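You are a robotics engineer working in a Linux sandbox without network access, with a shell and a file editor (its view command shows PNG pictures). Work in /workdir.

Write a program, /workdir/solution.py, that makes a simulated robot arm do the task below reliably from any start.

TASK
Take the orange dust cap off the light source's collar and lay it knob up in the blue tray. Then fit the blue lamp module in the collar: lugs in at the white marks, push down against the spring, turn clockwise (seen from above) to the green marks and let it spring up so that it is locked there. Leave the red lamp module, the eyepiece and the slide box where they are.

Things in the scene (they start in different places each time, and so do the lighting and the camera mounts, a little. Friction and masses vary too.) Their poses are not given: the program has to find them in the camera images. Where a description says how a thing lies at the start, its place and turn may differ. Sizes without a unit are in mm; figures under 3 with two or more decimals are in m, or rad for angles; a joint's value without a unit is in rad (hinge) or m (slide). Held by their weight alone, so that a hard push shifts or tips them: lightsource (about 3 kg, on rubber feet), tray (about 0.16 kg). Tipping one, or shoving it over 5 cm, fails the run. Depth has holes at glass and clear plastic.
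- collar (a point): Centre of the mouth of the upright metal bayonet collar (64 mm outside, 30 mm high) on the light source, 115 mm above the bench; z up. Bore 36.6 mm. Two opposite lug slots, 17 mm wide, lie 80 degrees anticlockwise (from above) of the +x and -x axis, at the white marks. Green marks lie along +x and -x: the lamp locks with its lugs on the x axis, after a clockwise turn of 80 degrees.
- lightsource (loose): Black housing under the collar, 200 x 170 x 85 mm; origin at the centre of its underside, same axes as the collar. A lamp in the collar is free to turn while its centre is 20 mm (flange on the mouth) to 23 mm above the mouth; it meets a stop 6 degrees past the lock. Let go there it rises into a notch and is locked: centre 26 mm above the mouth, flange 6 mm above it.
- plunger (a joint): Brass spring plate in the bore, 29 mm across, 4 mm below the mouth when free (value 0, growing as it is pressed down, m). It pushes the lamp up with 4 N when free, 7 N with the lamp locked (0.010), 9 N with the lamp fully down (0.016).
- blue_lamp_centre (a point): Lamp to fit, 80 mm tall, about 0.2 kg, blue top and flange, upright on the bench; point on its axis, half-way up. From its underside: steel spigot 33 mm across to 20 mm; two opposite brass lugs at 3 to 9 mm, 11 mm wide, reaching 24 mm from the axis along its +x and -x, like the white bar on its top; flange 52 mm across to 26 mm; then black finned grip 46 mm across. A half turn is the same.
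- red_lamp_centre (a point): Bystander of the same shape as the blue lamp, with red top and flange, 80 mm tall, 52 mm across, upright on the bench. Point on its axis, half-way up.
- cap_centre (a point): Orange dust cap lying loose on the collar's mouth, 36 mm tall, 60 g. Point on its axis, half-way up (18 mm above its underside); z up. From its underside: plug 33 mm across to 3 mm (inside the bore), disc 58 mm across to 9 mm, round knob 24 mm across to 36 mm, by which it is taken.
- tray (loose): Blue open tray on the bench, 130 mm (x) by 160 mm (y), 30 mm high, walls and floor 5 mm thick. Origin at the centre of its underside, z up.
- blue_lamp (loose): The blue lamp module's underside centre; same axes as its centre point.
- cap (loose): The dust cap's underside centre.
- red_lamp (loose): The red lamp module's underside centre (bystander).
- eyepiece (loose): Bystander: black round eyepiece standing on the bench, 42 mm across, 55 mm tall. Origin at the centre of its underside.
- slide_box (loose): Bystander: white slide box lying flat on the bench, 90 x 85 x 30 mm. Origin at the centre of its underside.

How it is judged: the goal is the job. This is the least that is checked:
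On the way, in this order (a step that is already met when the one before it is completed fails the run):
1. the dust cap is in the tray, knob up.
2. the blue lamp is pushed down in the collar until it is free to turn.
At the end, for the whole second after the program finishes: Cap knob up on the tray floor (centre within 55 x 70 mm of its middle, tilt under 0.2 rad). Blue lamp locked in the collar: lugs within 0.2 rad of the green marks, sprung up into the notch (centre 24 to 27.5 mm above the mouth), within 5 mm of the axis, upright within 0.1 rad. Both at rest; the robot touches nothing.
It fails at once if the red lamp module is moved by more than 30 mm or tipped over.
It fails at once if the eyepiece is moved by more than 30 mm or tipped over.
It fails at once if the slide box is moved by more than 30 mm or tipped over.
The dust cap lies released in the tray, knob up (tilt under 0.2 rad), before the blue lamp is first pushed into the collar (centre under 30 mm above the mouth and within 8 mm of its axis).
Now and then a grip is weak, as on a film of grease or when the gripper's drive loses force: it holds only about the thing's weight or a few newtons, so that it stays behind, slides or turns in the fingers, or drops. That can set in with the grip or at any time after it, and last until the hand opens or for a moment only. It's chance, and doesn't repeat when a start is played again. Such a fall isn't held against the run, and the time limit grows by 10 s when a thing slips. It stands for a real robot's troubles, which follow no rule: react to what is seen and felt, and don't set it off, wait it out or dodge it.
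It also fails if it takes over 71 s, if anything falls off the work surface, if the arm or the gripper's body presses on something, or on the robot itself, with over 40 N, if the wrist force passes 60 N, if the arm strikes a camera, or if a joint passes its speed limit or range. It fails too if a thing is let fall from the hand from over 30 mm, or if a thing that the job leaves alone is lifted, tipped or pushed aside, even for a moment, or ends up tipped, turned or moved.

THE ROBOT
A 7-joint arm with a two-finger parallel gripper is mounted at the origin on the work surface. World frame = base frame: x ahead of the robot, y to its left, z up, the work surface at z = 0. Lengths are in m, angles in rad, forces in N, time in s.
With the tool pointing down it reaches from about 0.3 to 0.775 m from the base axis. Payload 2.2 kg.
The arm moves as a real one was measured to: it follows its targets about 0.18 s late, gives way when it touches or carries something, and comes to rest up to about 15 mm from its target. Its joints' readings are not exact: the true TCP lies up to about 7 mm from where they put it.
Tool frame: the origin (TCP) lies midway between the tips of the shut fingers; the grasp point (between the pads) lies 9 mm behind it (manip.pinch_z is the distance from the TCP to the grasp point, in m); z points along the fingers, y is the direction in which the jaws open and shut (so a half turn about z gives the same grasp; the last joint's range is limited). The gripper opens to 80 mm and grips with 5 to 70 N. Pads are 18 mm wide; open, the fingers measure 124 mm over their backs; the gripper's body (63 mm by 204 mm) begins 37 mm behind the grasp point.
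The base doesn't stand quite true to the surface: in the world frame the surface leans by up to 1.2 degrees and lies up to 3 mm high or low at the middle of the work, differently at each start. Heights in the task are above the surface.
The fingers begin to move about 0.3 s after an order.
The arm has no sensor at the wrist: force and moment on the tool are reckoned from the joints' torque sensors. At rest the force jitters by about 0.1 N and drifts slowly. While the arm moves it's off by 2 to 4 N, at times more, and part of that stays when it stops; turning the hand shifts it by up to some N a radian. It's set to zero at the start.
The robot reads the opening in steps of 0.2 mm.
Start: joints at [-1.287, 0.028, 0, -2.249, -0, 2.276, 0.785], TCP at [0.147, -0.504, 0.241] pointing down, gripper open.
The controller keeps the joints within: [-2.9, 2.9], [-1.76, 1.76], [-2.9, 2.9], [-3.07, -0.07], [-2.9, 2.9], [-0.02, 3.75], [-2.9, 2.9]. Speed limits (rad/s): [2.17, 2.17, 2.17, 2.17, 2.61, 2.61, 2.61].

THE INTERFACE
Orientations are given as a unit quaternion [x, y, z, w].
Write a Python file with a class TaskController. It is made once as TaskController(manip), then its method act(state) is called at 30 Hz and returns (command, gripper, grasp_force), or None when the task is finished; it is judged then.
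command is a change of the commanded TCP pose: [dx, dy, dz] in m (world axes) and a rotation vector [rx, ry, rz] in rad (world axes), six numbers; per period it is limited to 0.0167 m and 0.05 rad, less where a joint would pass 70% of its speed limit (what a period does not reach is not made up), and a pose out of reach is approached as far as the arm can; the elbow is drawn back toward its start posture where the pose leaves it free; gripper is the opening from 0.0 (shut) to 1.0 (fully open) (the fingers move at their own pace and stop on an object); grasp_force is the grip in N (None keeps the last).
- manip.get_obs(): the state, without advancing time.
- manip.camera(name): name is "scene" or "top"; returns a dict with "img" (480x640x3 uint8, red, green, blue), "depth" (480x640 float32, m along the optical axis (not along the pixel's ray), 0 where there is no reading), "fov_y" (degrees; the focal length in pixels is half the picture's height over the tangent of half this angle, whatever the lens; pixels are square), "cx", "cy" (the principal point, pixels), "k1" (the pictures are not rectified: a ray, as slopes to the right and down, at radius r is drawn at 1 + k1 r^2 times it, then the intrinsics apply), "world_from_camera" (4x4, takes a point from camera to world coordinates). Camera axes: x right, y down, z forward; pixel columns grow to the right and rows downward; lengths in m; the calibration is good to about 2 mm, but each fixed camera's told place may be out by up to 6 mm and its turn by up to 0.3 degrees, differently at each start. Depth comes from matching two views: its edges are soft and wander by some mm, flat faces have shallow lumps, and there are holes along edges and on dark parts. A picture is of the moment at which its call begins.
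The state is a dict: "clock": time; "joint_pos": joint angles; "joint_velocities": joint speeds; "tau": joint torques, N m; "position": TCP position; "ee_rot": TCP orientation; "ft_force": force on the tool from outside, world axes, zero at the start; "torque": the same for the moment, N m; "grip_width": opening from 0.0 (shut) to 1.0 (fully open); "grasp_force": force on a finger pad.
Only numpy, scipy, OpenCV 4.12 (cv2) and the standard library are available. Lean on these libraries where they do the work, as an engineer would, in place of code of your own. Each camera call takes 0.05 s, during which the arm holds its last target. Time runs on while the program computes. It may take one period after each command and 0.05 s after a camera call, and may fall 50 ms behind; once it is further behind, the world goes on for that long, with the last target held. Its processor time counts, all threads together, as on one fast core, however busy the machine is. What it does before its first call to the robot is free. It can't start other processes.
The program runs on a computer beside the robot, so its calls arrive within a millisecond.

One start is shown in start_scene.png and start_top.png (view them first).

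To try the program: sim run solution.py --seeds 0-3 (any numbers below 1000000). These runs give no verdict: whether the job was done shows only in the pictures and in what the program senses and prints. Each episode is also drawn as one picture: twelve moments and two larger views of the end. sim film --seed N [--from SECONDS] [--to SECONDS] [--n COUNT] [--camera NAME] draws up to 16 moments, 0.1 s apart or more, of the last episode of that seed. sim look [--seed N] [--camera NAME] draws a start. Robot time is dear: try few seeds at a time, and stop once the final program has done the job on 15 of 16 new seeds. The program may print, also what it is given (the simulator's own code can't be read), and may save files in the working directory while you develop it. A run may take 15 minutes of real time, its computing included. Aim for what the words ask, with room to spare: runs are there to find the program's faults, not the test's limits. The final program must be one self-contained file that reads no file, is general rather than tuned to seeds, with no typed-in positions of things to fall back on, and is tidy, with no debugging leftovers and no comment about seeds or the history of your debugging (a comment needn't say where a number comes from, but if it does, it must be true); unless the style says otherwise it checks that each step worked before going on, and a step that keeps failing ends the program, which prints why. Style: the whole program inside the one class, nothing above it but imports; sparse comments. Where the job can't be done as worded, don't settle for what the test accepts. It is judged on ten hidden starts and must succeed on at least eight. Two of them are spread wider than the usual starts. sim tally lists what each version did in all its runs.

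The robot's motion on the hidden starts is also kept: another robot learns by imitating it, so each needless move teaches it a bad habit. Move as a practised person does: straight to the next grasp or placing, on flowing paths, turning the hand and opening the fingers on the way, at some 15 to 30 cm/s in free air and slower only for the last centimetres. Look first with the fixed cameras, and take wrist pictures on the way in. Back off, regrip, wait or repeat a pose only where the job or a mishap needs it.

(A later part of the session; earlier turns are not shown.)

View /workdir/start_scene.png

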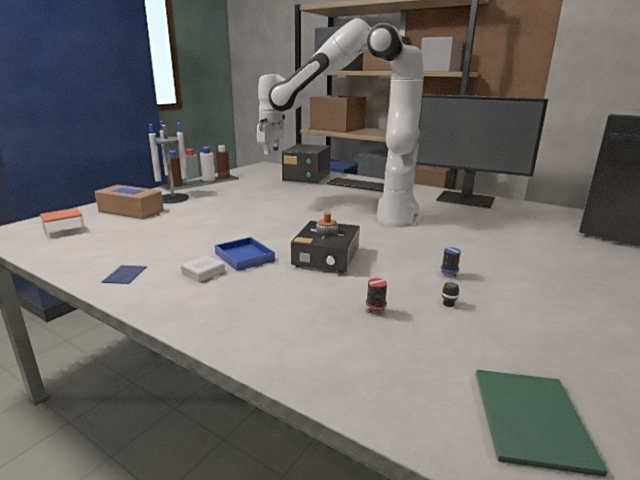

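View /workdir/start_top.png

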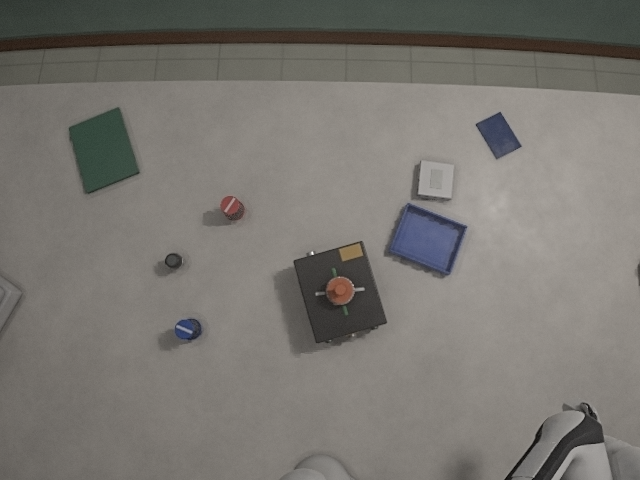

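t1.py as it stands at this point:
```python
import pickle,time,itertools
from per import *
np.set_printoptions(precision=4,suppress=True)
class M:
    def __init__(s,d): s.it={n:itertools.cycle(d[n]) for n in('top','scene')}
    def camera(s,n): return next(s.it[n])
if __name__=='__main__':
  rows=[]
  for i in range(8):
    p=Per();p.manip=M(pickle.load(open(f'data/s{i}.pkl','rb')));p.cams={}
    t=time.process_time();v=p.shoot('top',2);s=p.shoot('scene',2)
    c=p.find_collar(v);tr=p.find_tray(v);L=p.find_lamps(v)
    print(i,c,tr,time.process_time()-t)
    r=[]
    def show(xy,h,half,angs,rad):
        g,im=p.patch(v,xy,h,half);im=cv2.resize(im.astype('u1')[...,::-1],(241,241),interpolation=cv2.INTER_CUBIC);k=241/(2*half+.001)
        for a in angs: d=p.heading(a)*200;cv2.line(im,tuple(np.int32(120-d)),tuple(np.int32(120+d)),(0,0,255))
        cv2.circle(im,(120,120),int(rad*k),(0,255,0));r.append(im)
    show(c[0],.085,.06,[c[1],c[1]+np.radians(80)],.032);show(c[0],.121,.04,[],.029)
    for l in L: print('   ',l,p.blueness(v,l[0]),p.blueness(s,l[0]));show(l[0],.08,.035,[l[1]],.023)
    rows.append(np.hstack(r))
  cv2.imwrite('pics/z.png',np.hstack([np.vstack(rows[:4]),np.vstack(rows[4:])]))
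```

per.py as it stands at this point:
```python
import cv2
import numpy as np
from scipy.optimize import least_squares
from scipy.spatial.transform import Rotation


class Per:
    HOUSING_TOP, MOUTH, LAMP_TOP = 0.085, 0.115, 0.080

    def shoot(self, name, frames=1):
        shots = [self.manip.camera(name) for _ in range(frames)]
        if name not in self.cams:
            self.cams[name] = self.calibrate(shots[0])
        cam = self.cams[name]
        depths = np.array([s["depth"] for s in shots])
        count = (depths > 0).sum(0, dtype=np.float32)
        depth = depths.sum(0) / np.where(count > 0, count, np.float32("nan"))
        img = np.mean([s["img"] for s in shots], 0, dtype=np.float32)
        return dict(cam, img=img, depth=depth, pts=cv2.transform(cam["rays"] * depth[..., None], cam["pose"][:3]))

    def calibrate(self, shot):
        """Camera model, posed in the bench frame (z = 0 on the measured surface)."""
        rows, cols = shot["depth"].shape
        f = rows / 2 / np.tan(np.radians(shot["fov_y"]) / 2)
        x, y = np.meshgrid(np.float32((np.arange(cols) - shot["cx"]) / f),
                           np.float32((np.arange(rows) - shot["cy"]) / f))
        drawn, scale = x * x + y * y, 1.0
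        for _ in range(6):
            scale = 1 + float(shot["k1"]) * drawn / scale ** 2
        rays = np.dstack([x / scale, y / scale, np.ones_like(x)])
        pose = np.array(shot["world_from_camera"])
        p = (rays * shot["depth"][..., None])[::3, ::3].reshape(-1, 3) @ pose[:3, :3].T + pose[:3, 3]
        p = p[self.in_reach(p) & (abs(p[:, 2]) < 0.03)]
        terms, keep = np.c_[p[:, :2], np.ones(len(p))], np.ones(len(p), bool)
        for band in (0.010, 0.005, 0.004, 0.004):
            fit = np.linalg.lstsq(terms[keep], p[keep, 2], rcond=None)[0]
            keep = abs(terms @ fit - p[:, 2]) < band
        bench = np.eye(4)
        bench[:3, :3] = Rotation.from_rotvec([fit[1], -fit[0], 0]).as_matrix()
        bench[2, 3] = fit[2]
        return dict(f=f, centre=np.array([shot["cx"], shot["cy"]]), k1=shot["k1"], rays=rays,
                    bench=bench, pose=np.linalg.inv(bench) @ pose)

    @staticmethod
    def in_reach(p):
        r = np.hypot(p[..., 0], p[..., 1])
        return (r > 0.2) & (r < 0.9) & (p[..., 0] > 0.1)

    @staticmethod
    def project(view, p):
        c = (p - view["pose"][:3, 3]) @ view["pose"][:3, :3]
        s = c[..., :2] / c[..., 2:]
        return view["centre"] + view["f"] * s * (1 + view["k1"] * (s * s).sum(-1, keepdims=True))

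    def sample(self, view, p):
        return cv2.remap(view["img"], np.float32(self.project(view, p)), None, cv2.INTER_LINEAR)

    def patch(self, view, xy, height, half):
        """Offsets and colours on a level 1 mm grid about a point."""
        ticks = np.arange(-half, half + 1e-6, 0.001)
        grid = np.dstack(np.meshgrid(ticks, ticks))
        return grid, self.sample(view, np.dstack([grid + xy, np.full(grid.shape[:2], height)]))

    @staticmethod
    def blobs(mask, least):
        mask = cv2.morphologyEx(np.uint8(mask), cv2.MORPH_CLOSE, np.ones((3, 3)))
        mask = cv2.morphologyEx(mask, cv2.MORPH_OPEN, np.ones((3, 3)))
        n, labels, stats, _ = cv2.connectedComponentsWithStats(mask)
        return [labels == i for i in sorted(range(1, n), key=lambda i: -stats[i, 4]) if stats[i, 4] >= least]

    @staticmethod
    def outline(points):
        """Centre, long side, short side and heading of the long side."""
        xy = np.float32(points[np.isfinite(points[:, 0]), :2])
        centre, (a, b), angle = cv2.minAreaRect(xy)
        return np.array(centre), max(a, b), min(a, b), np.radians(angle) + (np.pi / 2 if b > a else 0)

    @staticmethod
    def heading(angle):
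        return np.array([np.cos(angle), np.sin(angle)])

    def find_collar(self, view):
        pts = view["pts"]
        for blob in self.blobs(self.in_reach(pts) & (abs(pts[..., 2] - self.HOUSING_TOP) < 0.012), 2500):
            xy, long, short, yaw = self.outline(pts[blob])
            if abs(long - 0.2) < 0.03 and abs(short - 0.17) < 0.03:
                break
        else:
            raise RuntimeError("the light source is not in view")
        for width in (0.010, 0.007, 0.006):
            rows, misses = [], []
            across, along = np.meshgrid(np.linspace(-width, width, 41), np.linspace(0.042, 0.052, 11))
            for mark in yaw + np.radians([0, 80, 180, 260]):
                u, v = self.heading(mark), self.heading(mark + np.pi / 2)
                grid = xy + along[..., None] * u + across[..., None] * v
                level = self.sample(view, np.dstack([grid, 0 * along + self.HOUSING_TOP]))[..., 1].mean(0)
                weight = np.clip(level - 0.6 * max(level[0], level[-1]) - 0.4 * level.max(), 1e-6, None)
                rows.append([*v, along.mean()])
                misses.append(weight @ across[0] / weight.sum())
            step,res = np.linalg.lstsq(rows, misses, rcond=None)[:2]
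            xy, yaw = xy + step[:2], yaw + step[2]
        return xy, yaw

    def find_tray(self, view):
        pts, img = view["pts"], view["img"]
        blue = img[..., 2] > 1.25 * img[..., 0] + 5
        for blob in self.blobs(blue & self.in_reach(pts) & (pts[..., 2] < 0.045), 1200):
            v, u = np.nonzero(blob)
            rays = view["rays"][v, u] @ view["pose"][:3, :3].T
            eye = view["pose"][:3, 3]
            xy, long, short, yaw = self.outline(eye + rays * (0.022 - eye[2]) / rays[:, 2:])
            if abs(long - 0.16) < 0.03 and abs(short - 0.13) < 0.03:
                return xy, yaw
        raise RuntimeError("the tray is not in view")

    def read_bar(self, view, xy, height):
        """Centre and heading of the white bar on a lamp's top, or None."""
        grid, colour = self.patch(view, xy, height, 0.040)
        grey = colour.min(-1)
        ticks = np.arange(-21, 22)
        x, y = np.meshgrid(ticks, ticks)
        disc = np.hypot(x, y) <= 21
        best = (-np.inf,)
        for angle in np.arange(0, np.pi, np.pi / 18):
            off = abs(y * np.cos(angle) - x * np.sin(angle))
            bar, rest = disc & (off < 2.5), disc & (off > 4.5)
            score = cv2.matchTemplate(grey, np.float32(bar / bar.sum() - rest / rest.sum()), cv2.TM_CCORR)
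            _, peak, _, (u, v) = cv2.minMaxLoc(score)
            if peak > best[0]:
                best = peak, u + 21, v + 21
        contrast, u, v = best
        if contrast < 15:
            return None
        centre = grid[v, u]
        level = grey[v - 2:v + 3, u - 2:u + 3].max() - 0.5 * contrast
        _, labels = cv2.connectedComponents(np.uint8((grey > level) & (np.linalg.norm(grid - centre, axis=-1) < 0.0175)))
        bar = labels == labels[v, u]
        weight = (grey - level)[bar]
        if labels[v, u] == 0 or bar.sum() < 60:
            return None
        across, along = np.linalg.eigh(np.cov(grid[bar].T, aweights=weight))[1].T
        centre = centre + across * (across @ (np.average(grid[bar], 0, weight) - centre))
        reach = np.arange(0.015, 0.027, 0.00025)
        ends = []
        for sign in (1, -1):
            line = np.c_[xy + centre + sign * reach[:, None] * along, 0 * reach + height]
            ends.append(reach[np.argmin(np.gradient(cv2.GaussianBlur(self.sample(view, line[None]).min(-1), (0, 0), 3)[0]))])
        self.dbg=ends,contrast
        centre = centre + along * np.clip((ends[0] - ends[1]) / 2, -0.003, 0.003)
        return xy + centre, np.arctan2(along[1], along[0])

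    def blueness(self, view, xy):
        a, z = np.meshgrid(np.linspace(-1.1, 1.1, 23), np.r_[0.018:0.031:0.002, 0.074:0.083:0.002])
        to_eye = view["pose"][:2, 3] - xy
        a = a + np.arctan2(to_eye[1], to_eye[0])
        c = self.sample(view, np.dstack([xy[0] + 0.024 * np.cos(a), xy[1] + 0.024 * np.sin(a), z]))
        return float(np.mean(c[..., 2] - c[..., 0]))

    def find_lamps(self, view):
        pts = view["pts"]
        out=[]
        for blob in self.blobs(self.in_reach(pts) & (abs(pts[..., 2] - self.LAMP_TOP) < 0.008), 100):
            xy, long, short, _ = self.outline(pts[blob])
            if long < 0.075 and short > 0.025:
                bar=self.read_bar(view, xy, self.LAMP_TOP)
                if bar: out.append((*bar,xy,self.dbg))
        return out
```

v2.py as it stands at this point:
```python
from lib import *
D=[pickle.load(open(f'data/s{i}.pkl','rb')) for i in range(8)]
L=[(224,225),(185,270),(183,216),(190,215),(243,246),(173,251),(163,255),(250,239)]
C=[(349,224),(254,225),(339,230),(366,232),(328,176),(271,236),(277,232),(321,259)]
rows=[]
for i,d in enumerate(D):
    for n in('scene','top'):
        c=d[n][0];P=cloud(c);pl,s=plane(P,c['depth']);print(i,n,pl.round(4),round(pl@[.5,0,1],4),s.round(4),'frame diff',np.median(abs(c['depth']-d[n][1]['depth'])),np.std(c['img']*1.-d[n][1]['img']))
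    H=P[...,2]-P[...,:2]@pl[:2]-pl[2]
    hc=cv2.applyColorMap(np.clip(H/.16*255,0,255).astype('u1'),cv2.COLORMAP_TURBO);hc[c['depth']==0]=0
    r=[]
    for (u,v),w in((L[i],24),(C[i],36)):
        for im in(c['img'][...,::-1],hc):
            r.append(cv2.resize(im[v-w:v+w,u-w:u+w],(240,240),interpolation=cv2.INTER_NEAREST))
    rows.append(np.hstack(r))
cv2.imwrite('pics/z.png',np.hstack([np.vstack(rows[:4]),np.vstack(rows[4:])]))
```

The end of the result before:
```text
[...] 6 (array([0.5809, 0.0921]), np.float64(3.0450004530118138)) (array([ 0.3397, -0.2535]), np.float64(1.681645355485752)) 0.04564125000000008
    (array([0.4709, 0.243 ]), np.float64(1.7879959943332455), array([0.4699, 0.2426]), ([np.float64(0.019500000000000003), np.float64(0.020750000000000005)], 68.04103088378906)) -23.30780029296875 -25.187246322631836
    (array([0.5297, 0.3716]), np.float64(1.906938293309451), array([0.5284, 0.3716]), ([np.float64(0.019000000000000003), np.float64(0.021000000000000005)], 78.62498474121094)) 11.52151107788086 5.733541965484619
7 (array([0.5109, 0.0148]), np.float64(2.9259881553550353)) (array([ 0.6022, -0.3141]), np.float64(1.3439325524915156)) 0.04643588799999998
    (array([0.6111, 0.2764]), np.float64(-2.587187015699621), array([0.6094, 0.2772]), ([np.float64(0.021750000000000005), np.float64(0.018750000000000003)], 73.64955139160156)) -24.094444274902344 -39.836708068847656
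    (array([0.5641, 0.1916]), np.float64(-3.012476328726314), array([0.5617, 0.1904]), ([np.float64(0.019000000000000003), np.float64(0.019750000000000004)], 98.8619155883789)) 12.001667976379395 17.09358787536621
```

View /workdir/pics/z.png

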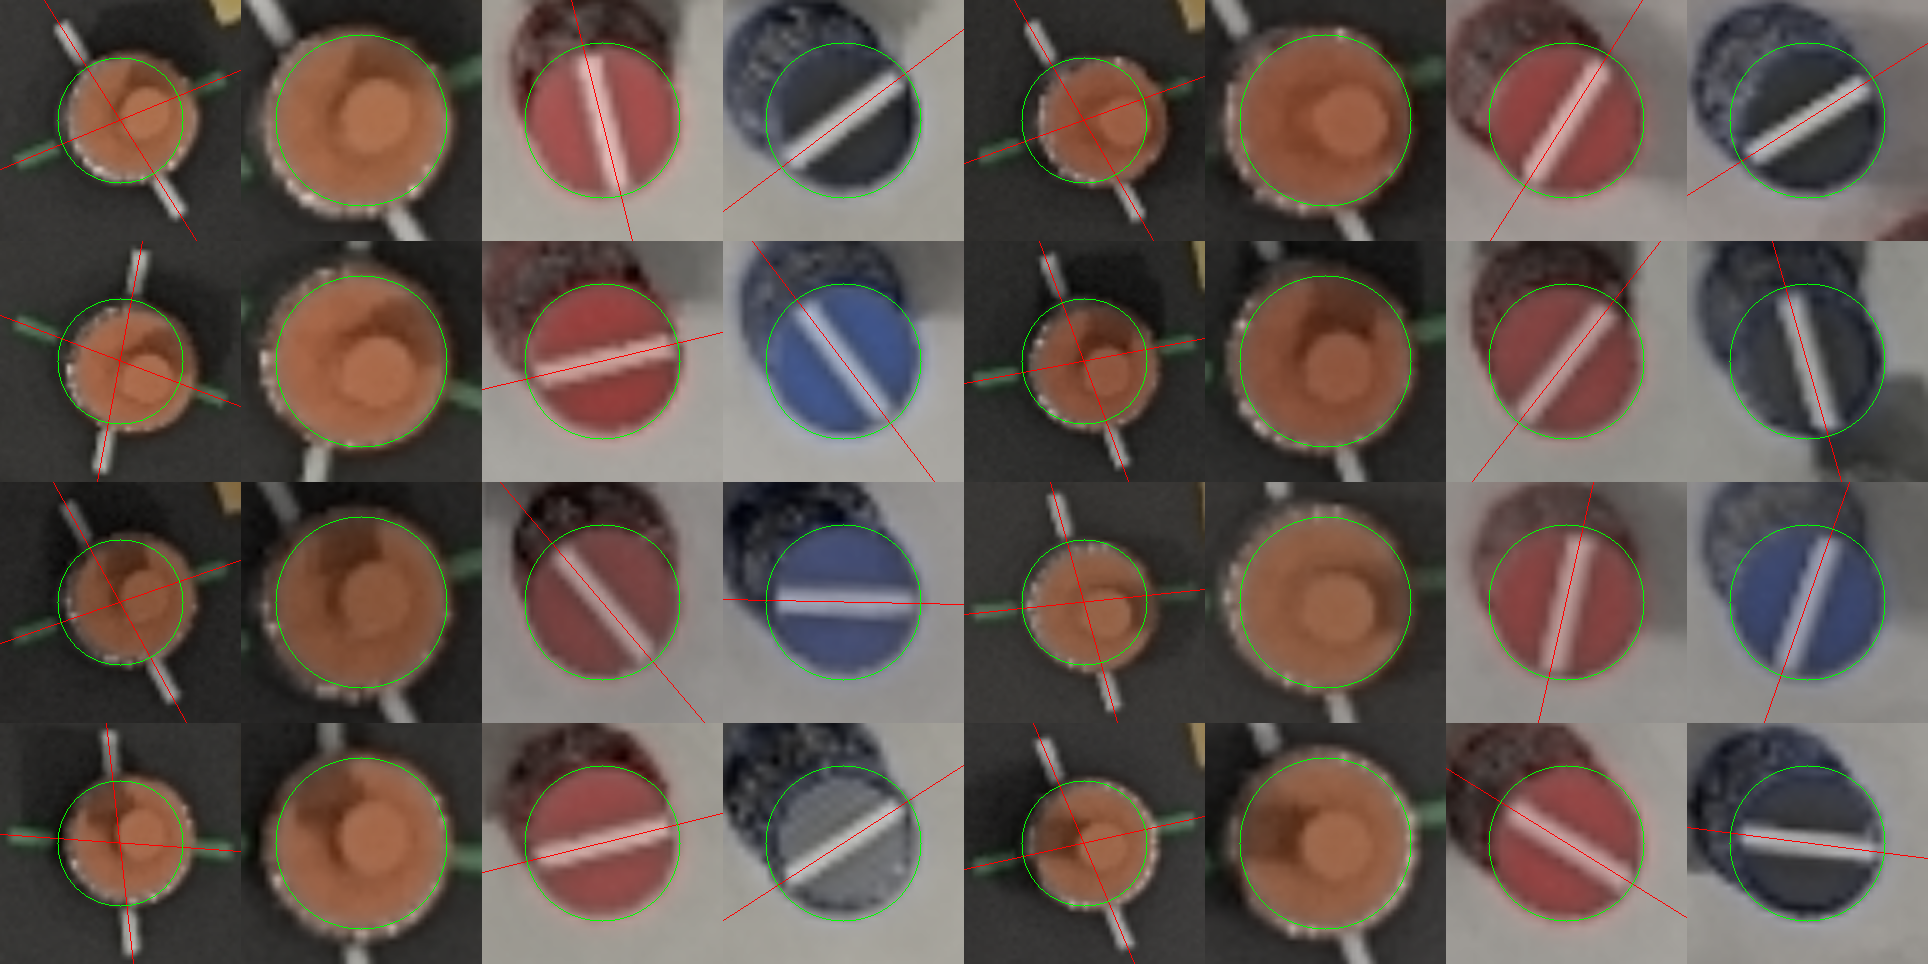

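```bash
cd /workdir; sed -i 's/np.linspace(0.042, 0.052, 11)/np.linspace(0.049, 0.055, 7)/' per.py
cat > exp_body.py <<'E'

import pickle
class TaskController(Per):
    def __init__(s, manip):
        s.manip=manip; s.cams={}; s.log=[]; s.pics=[]; s.g=s.job(); s.grip=1.; s.force=20; s.tag=''; s.ki=0
    def act(s, st):
        s.st=st
        if not s.log:
            s.cp=st['position'].copy(); s.cR=Rotation.from_quat(st['ee_rot']); s.p=s.cp.copy()
            x=s.cR.apply([1,0,0]); s.yaw=np.arctan2(x[1],x[0]); s.b=np.zeros(6); s.hist=[]
        try: next(s.g)
        except StopIteration:
            pickle.dump((s.log,s.pics),open('/workdir/data/exp.pkl','wb')); return None
        R=Rotation.from_euler('xz',[np.pi,s.yaw])
        s.hist.append((s.p.copy(),R)); p0,R0=s.hist[max(0,len(s.hist)-7)]
        e=np.r_[p0-st['position'],(R0*Rotation.from_quat(st['ee_rot']).inv()).as_rotvec()]
        s.b+=s.ki*e/30
        dp=s.p+s.b[:3]-s.cp; dr=(Rotation.from_rotvec(s.b[3:])*R*s.cR.inv()).as_rotvec()
        dp*=min(1,.016/(np.linalg.norm(dp)+1e-9)); dr*=min(1,.049/(np.linalg.norm(dr)+1e-9))
        s.cp=s.cp+dp; s.cR=Rotation.from_rotvec(dr)*s.cR
        s.log.append(dict(st,ref=s.p.copy(),yaw=s.yaw,b=s.b.copy(),tag=s.tag,grip=s.grip))
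        return np.r_[dp,dr],s.grip,s.force
    def go(s,p,yaw,T):
        p0,y0=s.p.copy(),s.yaw;n=int(T*30)
        for i in range(1,n+1):
            u=i/n;u=u*u*(3-2*u); s.p=p0+(p-p0)*u; s.yaw=y0+(yaw-y0)*u; yield
    def wait(s,T):
        for i in range(int(T*30)): yield
    def snap(s,tag):
        s.pics.append((tag,s.manip.get_obs(),{n:[s.manip.camera(n) for _ in range(2)] for n in('scene','top')}))
    def settle(s):
        s.tag+='_w'; yield from s.wait(.7); s.ki=2.5; s.tag+='i'; yield from s.wait(1.5); s.ki=0
    def job(s):
        s.snap('start')
        v=s.shoot('top',2); B=v['bench']; W=lambda xy,z:B[:3,:3]@np.r_[xy,z]+B[:3,3]
        c,cy=s.find_collar(v); t,_=s.find_tray(v); l=max(s.find_lamps(v),key=lambda l:s.blueness(v,l[0]))
        y=-1.0
        s.tag='tocap'; yield from s.go(W(c,.175),y,2.5); yield from s.settle(); s.snap('hover1')
        y=.55
        s.tag='turn'; yield from s.go(W(c,.175),y,1.8); yield from s.settle(); s.snap('hover2')
        s.tag='down'; yield from s.go(W(c,.131),y,.8); yield from s.settle(); s.snap('atcap')
        s.tag='close'; s.grip=0; yield from s.wait(1.5); s.snap('closed')
        s.tag='lift'; yield from s.go(W(c,.18),y,.7); yield from s.wait(.5); s.snap('lifted')
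        s.tag='totray'; yield from s.go(W(t,.15),0,1.5); yield from s.go(W(t,.04),0,1.)
        s.tag='place'; yield from s.go(W(t,.012),0,1.);yield from s.wait(.5); s.snap('placed')
        s.tag='open';s.grip=1; yield from s.wait(1)
        s.tag='up'; yield from s.go(W(t,.17),0,1.)
        s.tag='tolamp'; yield from s.go(W(l[0],.17),0,2.5); yield from s.go(W(l[0],.10),0,.7); yield from s.settle(); s.snap('hoverlamp')
        s.tag='down';yield from s.go(W(l[0],.05),0,.8); yield from s.settle()
        s.tag='close'; s.grip=0;s.force=50; yield from s.wait(1.3); s.snap('lampclosed')
        s.tag='lift';yield from s.go(W(l[0],.19),0,1.); yield from s.wait(.5); s.snap('lamplift')
        y=(cy+np.radians(80)-l[1]+.8)%np.pi-.8
        s.tag='tocollar';yield from s.go(W(c,.185),y,2.2); yield from s.settle(); s.snap('hovercollar')
        s.tag='insert'; f0=s.st['ft_force'][2]
        while s.p[2]>.10 and s.st['ft_force'][2]-f0<15: s.p=s.p-[0,0,.0007]; yield
        yield from s.wait(.7); s.snap('inserted')
E
cat per.py exp_body.py > exp.py; sim run exp.py --seeds 0; ls pics
```

```text
seed 0: stopped at 42.83 s: the program stopped with an error, or used up its computing time (42.83 s)
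  peaks (forces smoothed over 0.04 s; joint_speed as a share of its limit): {'wrist_N': 15.8, 'joint_speed': 0.55}
  printed:
    Traceback (most recent call last):
      File "/workdir/exp.py", line 178, in act
        try: next(s.g)
             ~~~~^^^^^
    StopIteration
    
    During handling of the above exception, another exception occurred:
    
    Traceback (most recent call last):
      File "/workdir/exp.py", line 180, in act
        pickle.dump((s.log,s.pics),open('/workdir/data/exp.pkl','wb')); return None
        ~~~~~~~~~~~^^^^^^^^^^^^^^^^^^^^^^^^^^^^^^^^^^^^^^^^^^^^^^^^^^^
    OSError: [Errno 27] File too large
seed 0 drawn, picture: /workdir/pics/film_9_0.png
1 run
all_scene.png
all_top.png
film_9_0.png
z.png
```

```bash
cd /workdir; ls -la data/exp.pkl; cat > rec.py <<'E'
import pickle
u=pickle._Unpickler(open('data/exp.pkl','rb'))
try: u.load()
except Exception as e: print(repr(e))
ms=u.metastack
for m in ms: print([type(x).__name__ for x in m][:12],len(m))
log=ms[0][0]; pics=[x for x in ms[1] if isinstance(x,tuple)]
print(len(log),[p[0] for p in pics]); pickle.dump((log,pics),open('data/exp0.pkl','wb'))
E
python3 rec.py
```

View /workdir/pics/film_9_0.png

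```text
-rw-r--r-- 1 agent agent 67108864 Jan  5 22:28 data/exp.pkl
EOFError()
['list', 'list'] 2
['tuple', 'tuple', 'tuple', 'tuple', 'tuple', 'tuple', 'tuple', 'str', 'dict', 'dict'] 10
['str', 'list', 'str', 'list'] 4
['dict'] 1
['str', 'ndarray', 'str', 'ndarray'] 4
1210 ['start', 'hover1', 'hover2', 'atcap', 'closed', 'lifted', 'placed']
```

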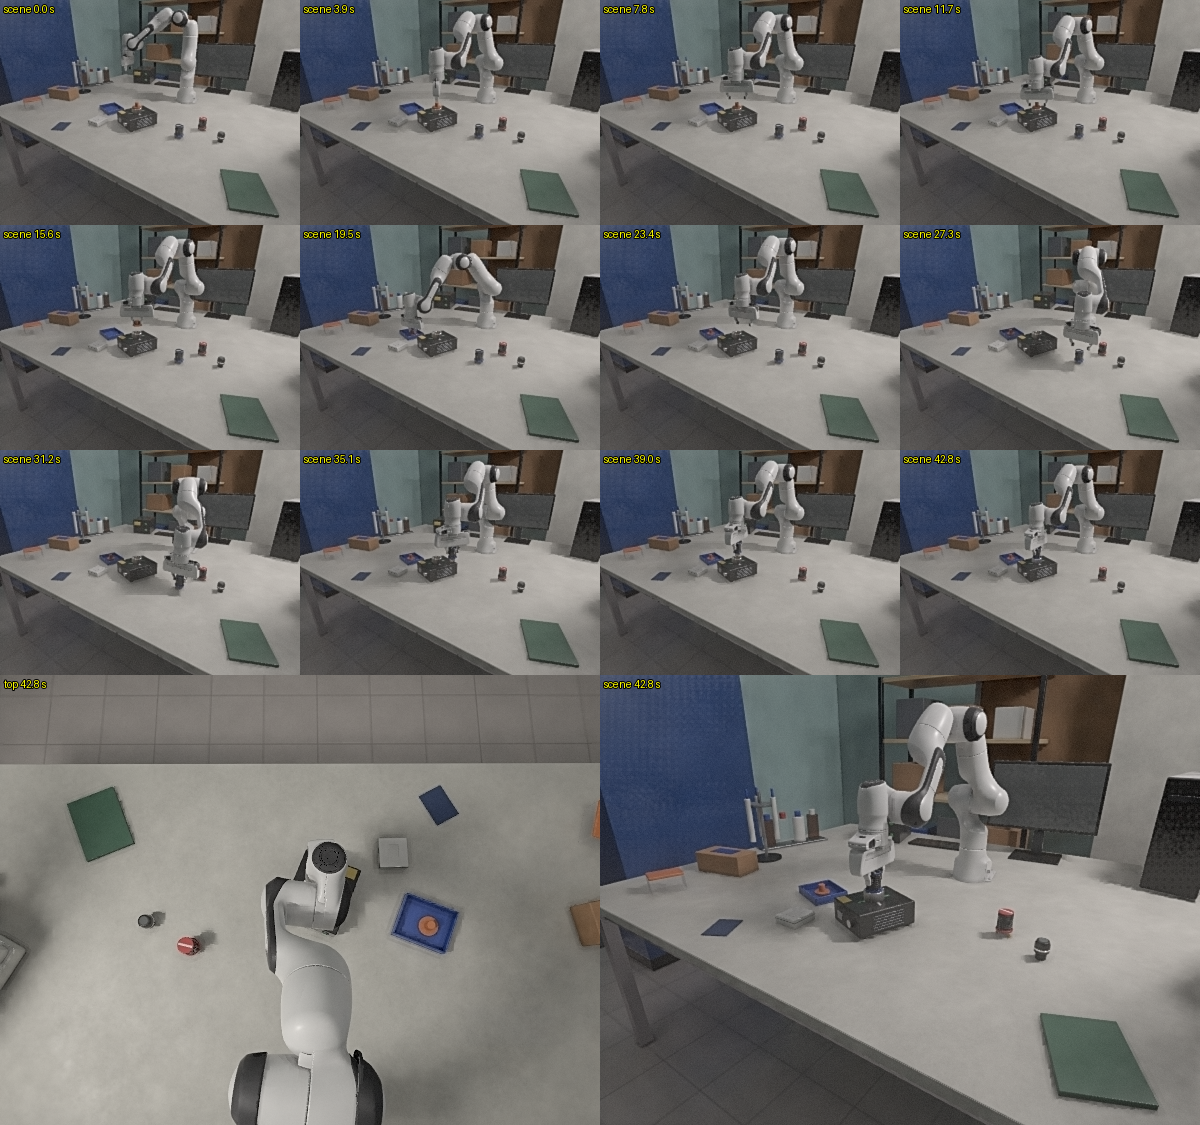

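```bash
cd /workdir; cat > plot.py <<'E'
import cv2,numpy as np
def plot(t,series,tags,fn='pics/p.png',W=1900,H=230):
    out=[];X=lambda x:60+(x-t[0])/(t[-1]-t[0])*(W-70)
    for name,y,lim in series:
        y=np.array(y,float).reshape(len(t),-1);im=np.full((H,W,3),255,'u1')
        lo,hi=lim or (y.min(),y.max()+1e-9);Y=lambda v:H-8-(np.clip(v,lo,hi)-lo)/(hi-lo)*(H-16)
        for v in np.linspace(lo,hi,9): cv2.line(im,(60,int(Y(v))),(W,int(Y(v))),(215,)*3);cv2.putText(im,'%.3g'%v,(2,int(Y(v))+4),0,.4,0)
        for x in range(int(t[0])+1,int(t[-1])+1): cv2.putText(im,str(x),(int(X(x))-4,H-2),0,.35,0)
        k=0
        for i in range(len(t)):
            if i==0 or tags[i]!=tags[i-1]:
                cv2.line(im,(int(X(t[i])),0),(int(X(t[i])),H),(170,)*3);k+=1
                if not out: cv2.putText(im,tags[i],(int(X(t[i])),30+12*(k%4)),0,.4,0)
        for j in range(y.shape[1]): cv2.polylines(im,[np.int32(np.c_[X(t),Y(y[:,j])])],False,[(0,0,220),(0,150,0),(220,0,0),(0,0,0),(200,0,200),(0,170,220),(200,200,0)][j],1,cv2.LINE_AA)
        cv2.putText(im,name,(70,15),0,.55,0);out.append(im)
    cv2.imwrite(fn,np.vstack(out))
E
cat > v4.py <<'E'
import pickle;from plot import *;from scipy.spatial.transform import Rotation as R
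log,pics=pickle.load(open('data/exp0.pkl','rb'))
g=lambda k:np.array([l[k] for l in log]);t=g('clock')
ref=g('ref');yaw=g('yaw');i=np.maximum(np.arange(len(t))-6,0)
er=(R.from_quat(g('ee_rot'))*R.from_euler('xz',np.c_[yaw*0+np.pi,yaw[i]]).inv()).as_rotvec()
plot(t,[('pos err',(g('position')-ref[i])*1e3,(-16,16)),('rot err deg',np.degrees(er),(-4,4)),('bias',g('b')[:,:3]*1e3,(-20,20)),('rbias',np.degrees(g('b')[:,3:]),(-6,6)),('F',g('ft_force'),(-8,16)),('T',g('torque'),(-1,1)),('w',np.c_[g('grip_width')*80,g('grasp_force')],(0,80))],g('tag'),H=200)
r=[]
for tag,st,p in pics[1:6]:
    r.append(np.vstack([cv2.resize(p['scene'][0]['img'][90:250,240:340,::-1],None,fx=4,fy=4,interpolation=0),cv2.resize(p['top'][0]['img'][150:250,302:402,::-1],None,fx=4,fy=4,interpolation=0)]))
cv2.imwrite('pics/z.png',np.hstack(r))
print(log[-1])
E
python3 v4.py
```

View /workdir/pics/p.png

View /workdir/pics/z.png

```text
{'clock': 42.6, 'joint_pos': array([-0.15836848,  0.36804118,  0.03249811, -2.05602287, -0.01571199,
        2.44920145, -0.98573999]), 'joint_velocities': array([ 0.00171337, -0.00122424,  0.00018081,  0.00052538,  0.00065762,
       -0.0002311 , -0.00022437]), 'tau': array([  8.33471927, -30.48755298,   8.49973707,  15.64302534,
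         3.91493587,   3.3508557 ,   0.23828127]), 'position': array([ 0.59406916, -0.07542893,  0.14627627]), 'ee_rot': array([0.67669676, 0.73615206, 0.00799933, 0.00988175]), 'ft_force': array([ -8.22218628, -14.1590877 ,  13.39228121]), 'torque': array([-2.60990799,  1.78206706,  0.68732998]), 'grasp_force': 50.036241039142624, 'grip_width': 0.5607453416149069, 'ref': array([ 0.59487177, -0.07416295,  0.10997182]), 'yaw': np.float64(1.6546524506225662), 'b': array([-0.00575205, -0.00036937,  0.00576871,  0.01772565, -0.01810845,
        0.01779892]), 'tag': 'insert', 'grip': 0}
```

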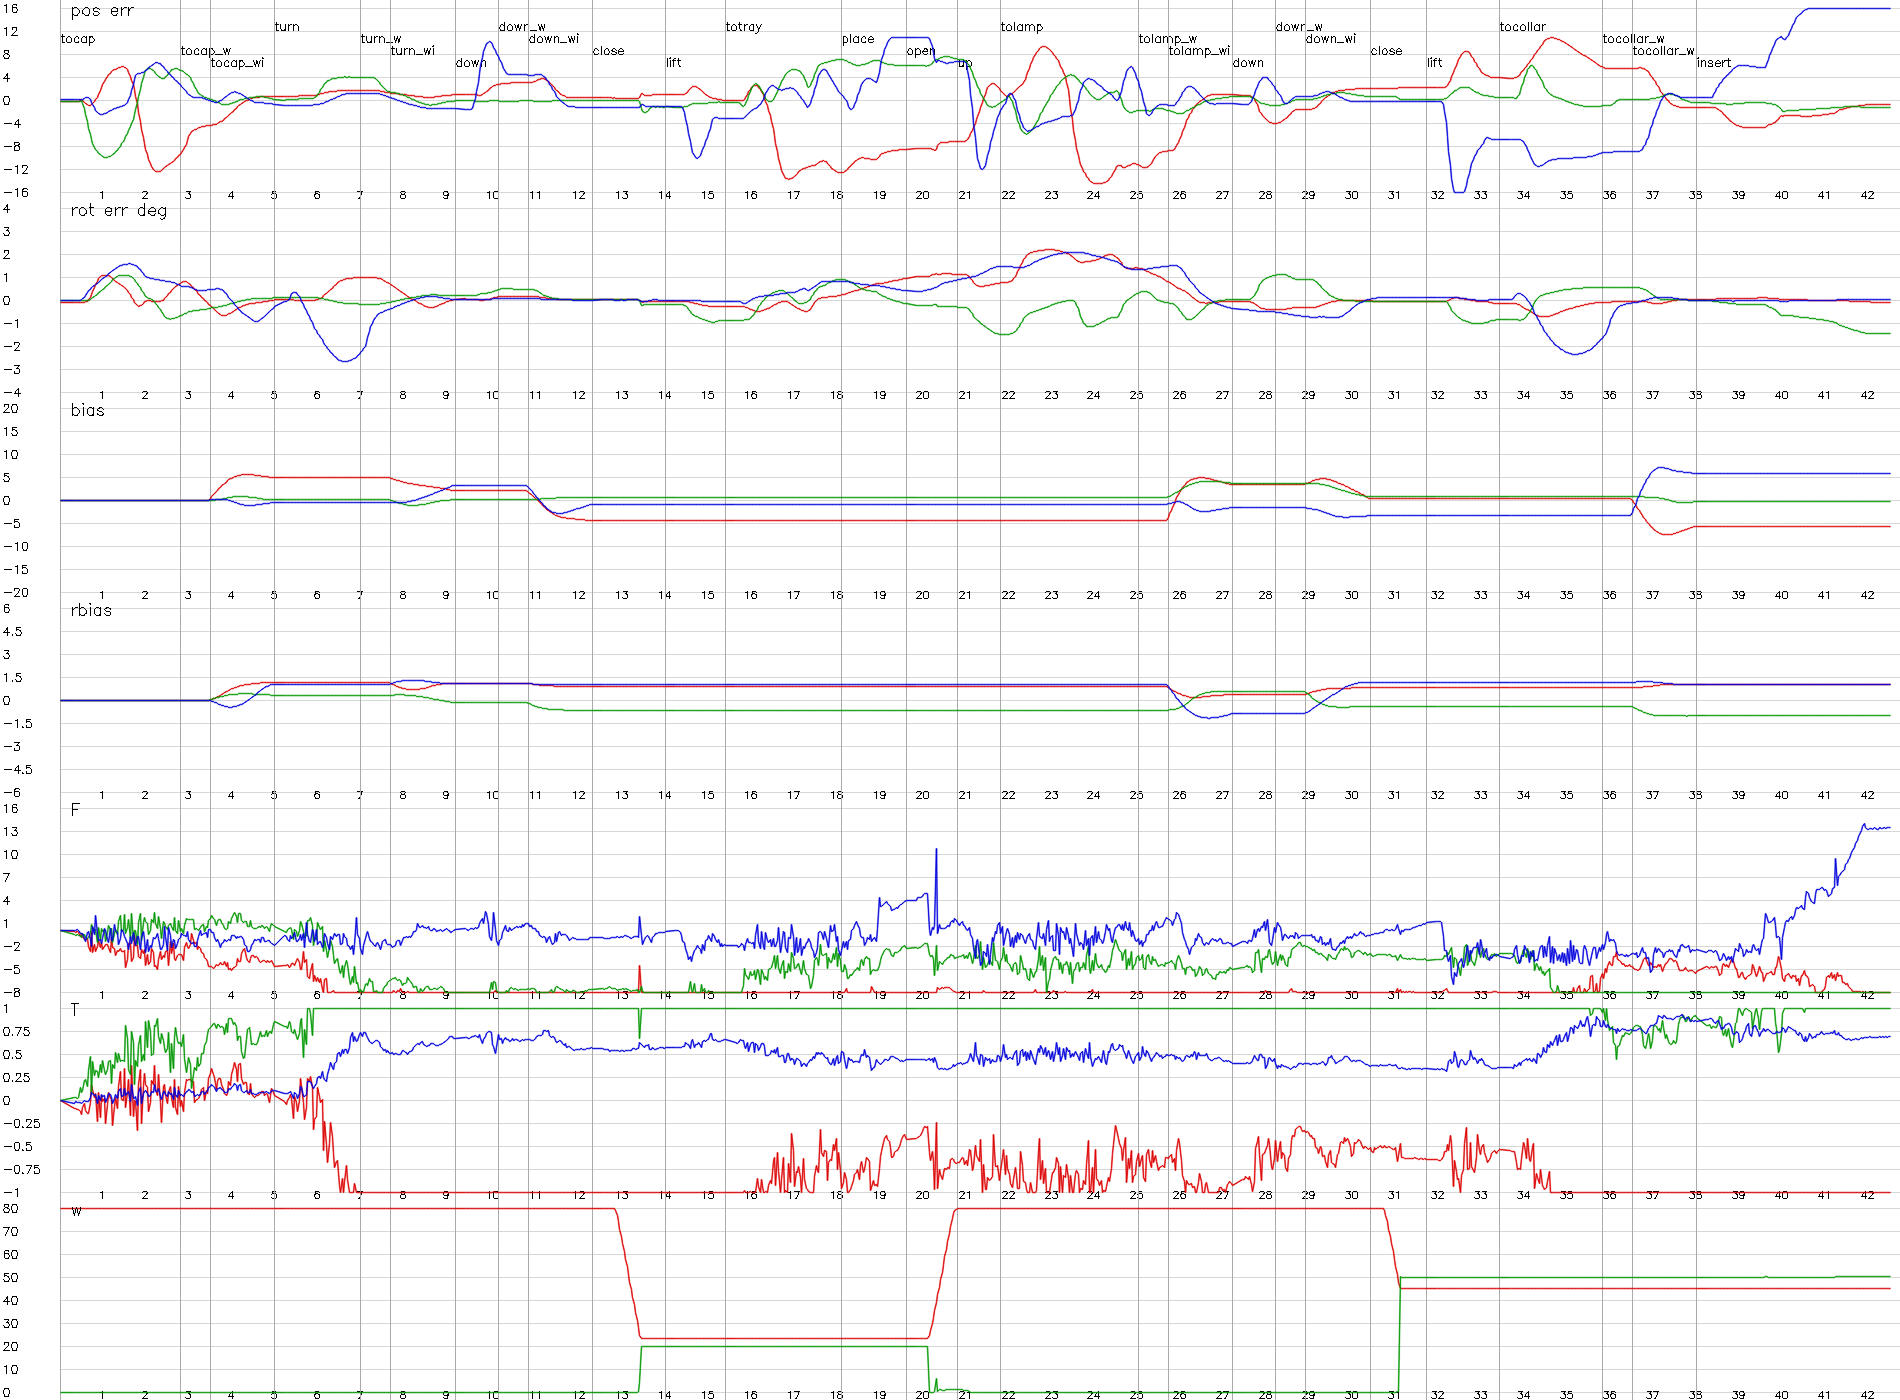

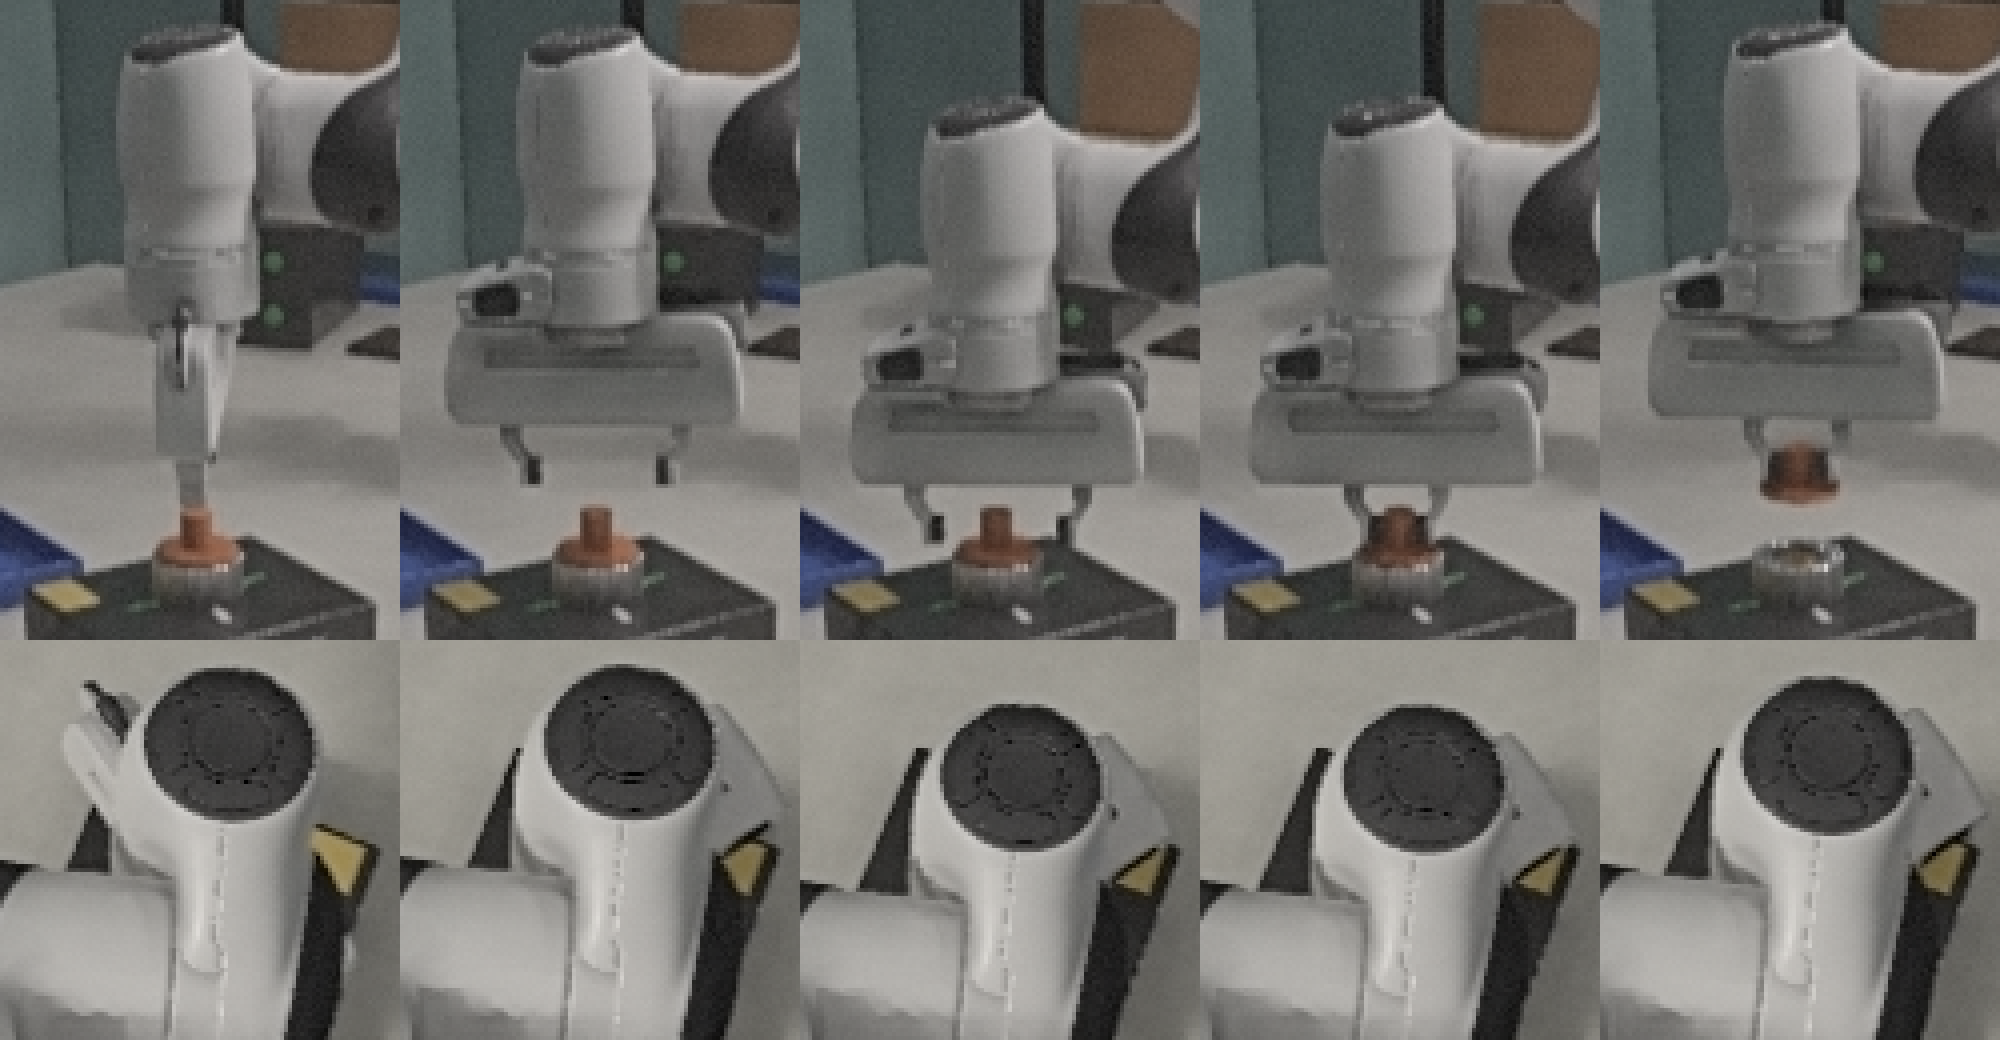

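```bash
cd /workdir; cat > id.py <<'E'
import pickle;from plot import *;from scipy.spatial.transform import Rotation as R
from scipy.signal import savgol_filter as sg
np.set_printoptions(precision=4,suppress=True,linewidth=150)
def fk(q):
    T=np.eye(4);zs=[];os=[]
    for qi,(a,d,al) in zip(q,[(0,.333,0),(0,0,-1),(0,.316,1),(.0825,0,1),(-.0825,.384,-1),(0,0,1),(.088,0,1)]):
        A=np.eye(4);A[:3,:3]=R.from_euler('XZ',[al*np.pi/2,qi]).as_matrix();A[:3,3]=[a,0,0]+A[:3,2]*d;T=T@A;zs.append(T[:3,2]);os.append(T[:3,3])
    p=T[:3,3]+T[:3,2]*.2192
    return p,np.r_[np.cross(zs,p-np.array(os)).T,np.array(zs).T]
if __name__=='__main__':
  log,pics=pickle.load(open('data/exp0.pkl','rb'))
  g=lambda k:np.array([l[k] for l in log]);t=g('clock')
  print([fk(log[i]['joint_pos'])[0]-log[i]['position'] for i in(0,500,1000)])
  cp=g('ref')+g('b')[:,:3];cR=R.from_rotvec(g('b')[:,3:])*R.from_euler('xz',np.c_[t*0+np.pi,g('yaw')])
  J=np.array([fk(q)[1] for q in g('joint_pos')]);qd=g('joint_velocities');qdd=sg(qd,5,2,deriv=1,delta=1/30,axis=0)
  ok=(t<31)&~((t>18.8)&(t<21))&(abs(qd).max(1)>.05)
  for dl in range(0,5):
    i=np.maximum(np.arange(len(t))-dl,0)
    e=np.c_[cp[i]-g('position'),(cR[i]*R.from_quat(g('ee_rot')).inv()).as_rotvec()]
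    w=np.array([1,1,1,.3,.3,.3])
    A=np.concatenate([J*x[:,None,:] for x in(qd,qdd,np.tanh(qd/.01))],2)
    A=(A*w[:,None])[ok].reshape(-1,21);y=(e*w)[ok].ravel();c=np.linalg.lstsq(A,y,rcond=None)[0]
    print(dl,(y-A@c).reshape(-1,6).std(0));print(c.reshape(3,7))
E
python3 id.py
cat > cov.py <<'E'
from t1 import *
log,pics=pickle.load(open('data/exp0.pkl','rb'))
p=Per();p.cams={}
for tag,st,d in pics:
    p.manip=M(d);v=p.shoot('top',2)
    if tag=='start':continue
    Bi=np.linalg.inv(v['bench']);R=Bi[:3,:3]@(Rotation.from_quat(st['ee_rot'])*Rotation.from_euler('z',np.pi/4-st['joint_pos'][6])).as_matrix();o=Bi[:3,:3]@st['position']+Bi[:3,3]
    L=(v['pts']-o)@R
    m=(np.hypot(L[...,0],L[...,1])<.05)&(L[...,2]<-.25)&(v['img'].mean(-1)<95);m=p.blobs(m,300)[0]
    e=cv2.erode(np.uint8(m),np.ones((9,9)))>0
    pl=np.linalg.lstsq(np.c_[L[e&np.isfinite(L[...,0])][:,:2],np.ones((e&np.isfinite(L[...,0])).sum())],L[e&np.isfinite(L[...,0])][:,2],rcond=None)[0]
    print(tag,np.nanmean(L[m],0),np.nanstd(L[m],0)*2,pl)
    r=np.hypot(L[...,0]-np.nanmean(L[m],0)[0],L[...,1]-np.nanmean(L[m],0)[1]);res=L[...,2]-L[...,:2]@pl[:2]-pl[2]
    print(np.array([np.nanmedian(res[m&(abs(r-x)<.002)]) for x in np.arange(.002,.036,.004)])*1e3)
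E
python3 cov.py
```

```text
[array([-0., -0.,  0.]), array([-0., -0.,  0.]), array([-0., -0.,  0.])]
0 [0.0047 0.0029 0.0035 0.0034 0.0029 0.0026]
[[0.1822 0.2159 0.202  0.2305 0.2519 0.2803 0.2202]
 [0.0172 0.0226 0.0153 0.0167 0.0098 0.0239 0.0158]
 [0.0038 0.0074 0.0013 0.0091 0.0135 0.0071 0.0204]]
1 [0.0044 0.0026 0.0032 0.0033 0.0027 0.0025]
[[0.1508 0.1932 0.1691 0.2051 0.2285 0.2542 0.1883]
 [0.0125 0.0181 0.0105 0.0123 0.0055 0.0193 0.0095]
 [0.0036 0.0068 0.0013 0.009  0.0132 0.0074 0.0204]]
2 [0.0042 0.0023 0.003  0.0033 0.0026 0.0025]
[[0.119  0.1685 0.1367 0.1779 0.2034 0.2267 0.1557]
 [0.0085 0.0139 0.0067 0.0082 0.0016 0.0149 0.004 ]
 [0.0035 0.0063 0.0013 0.0088 0.013  0.0076 0.0204]]
3 [0.004  0.0022 0.0029 0.0033 0.0025 0.0024]
[[ 0.0867  0.1418  0.1046  0.1492  0.1765  0.1979  0.1225]
 [ 0.0051  0.0099  0.0038  0.0044 -0.0018  0.0107 -0.0005]
 [ 0.0033  0.006   0.0012  0.0087  0.0128  0.0077  0.0206]]
4 [0.0039 0.0021 0.0028 0.0033 0.0024 0.0024]
[[ 0.054   0.1134  0.0728  0.119   0.1477  0.1678  0.0889]
 [ 0.0025  0.0065  0.0018  0.0012 -0.0047  0.0069 -0.0041]
 [ 0.0032  0.0057  0.0011  0.0087  0.0126  0.0077  0.0208]]
hover1 [ 0.0027 -0.0002 -0.2917] [0.0328 0.033  0.014 ] [ 0.2131  0.0152 -0.2942]
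[ 1.1336  0.7963  0.2758  0.1072 -0.2639 -0.0381  0.8189  2.9432  9.7156]
hover2 [ 0.0031 -0.0002 -0.2918] [0.0333 0.0335 0.0142] [ 0.2003  0.0172 -0.2944]
[ 0.6838  0.2956  0.3237 -0.198  -0.0862 -0.0665  0.6311  2.7317  9.4769]
atcap [ 0.0038 -0.0006 -0.2921] [0.0336 0.0334 0.0108] [ 0.2102  0.0302 -0.2943]
[ 0.764   0.3553 -0.0715 -0.2974 -0.1114 -0.037   0.458   2.6701  6.2216]
closed [ 0.0034 -0.0005 -0.2921] [0.0335 0.0335 0.0134] [ 0.2109  0.0194 -0.2947]
[ 1.1666  0.3985  0.1347 -0.0966 -0.1609  0.1431  0.7041  3.1597  8.4022]
lifted [ 0.003  -0.0002 -0.2921] [0.0331 0.0332 0.0133] [ 0.2251  0.0219 -0.2945]
[ 1.0022  0.3346  0.1408 -0.0377 -0.0827 -0.0512  0.8325  3.073   6.6741]
placed [ 0.0009 -0.0024 -0.2902] [0.0336 0.0339 0.015 ] [ 0.1412 -0.0236 -0.2933]
[-0.4066 -0.1091 -0.0599 -0.1007 -0.089   0.421   1.5951  4.0243 13.3802]
```

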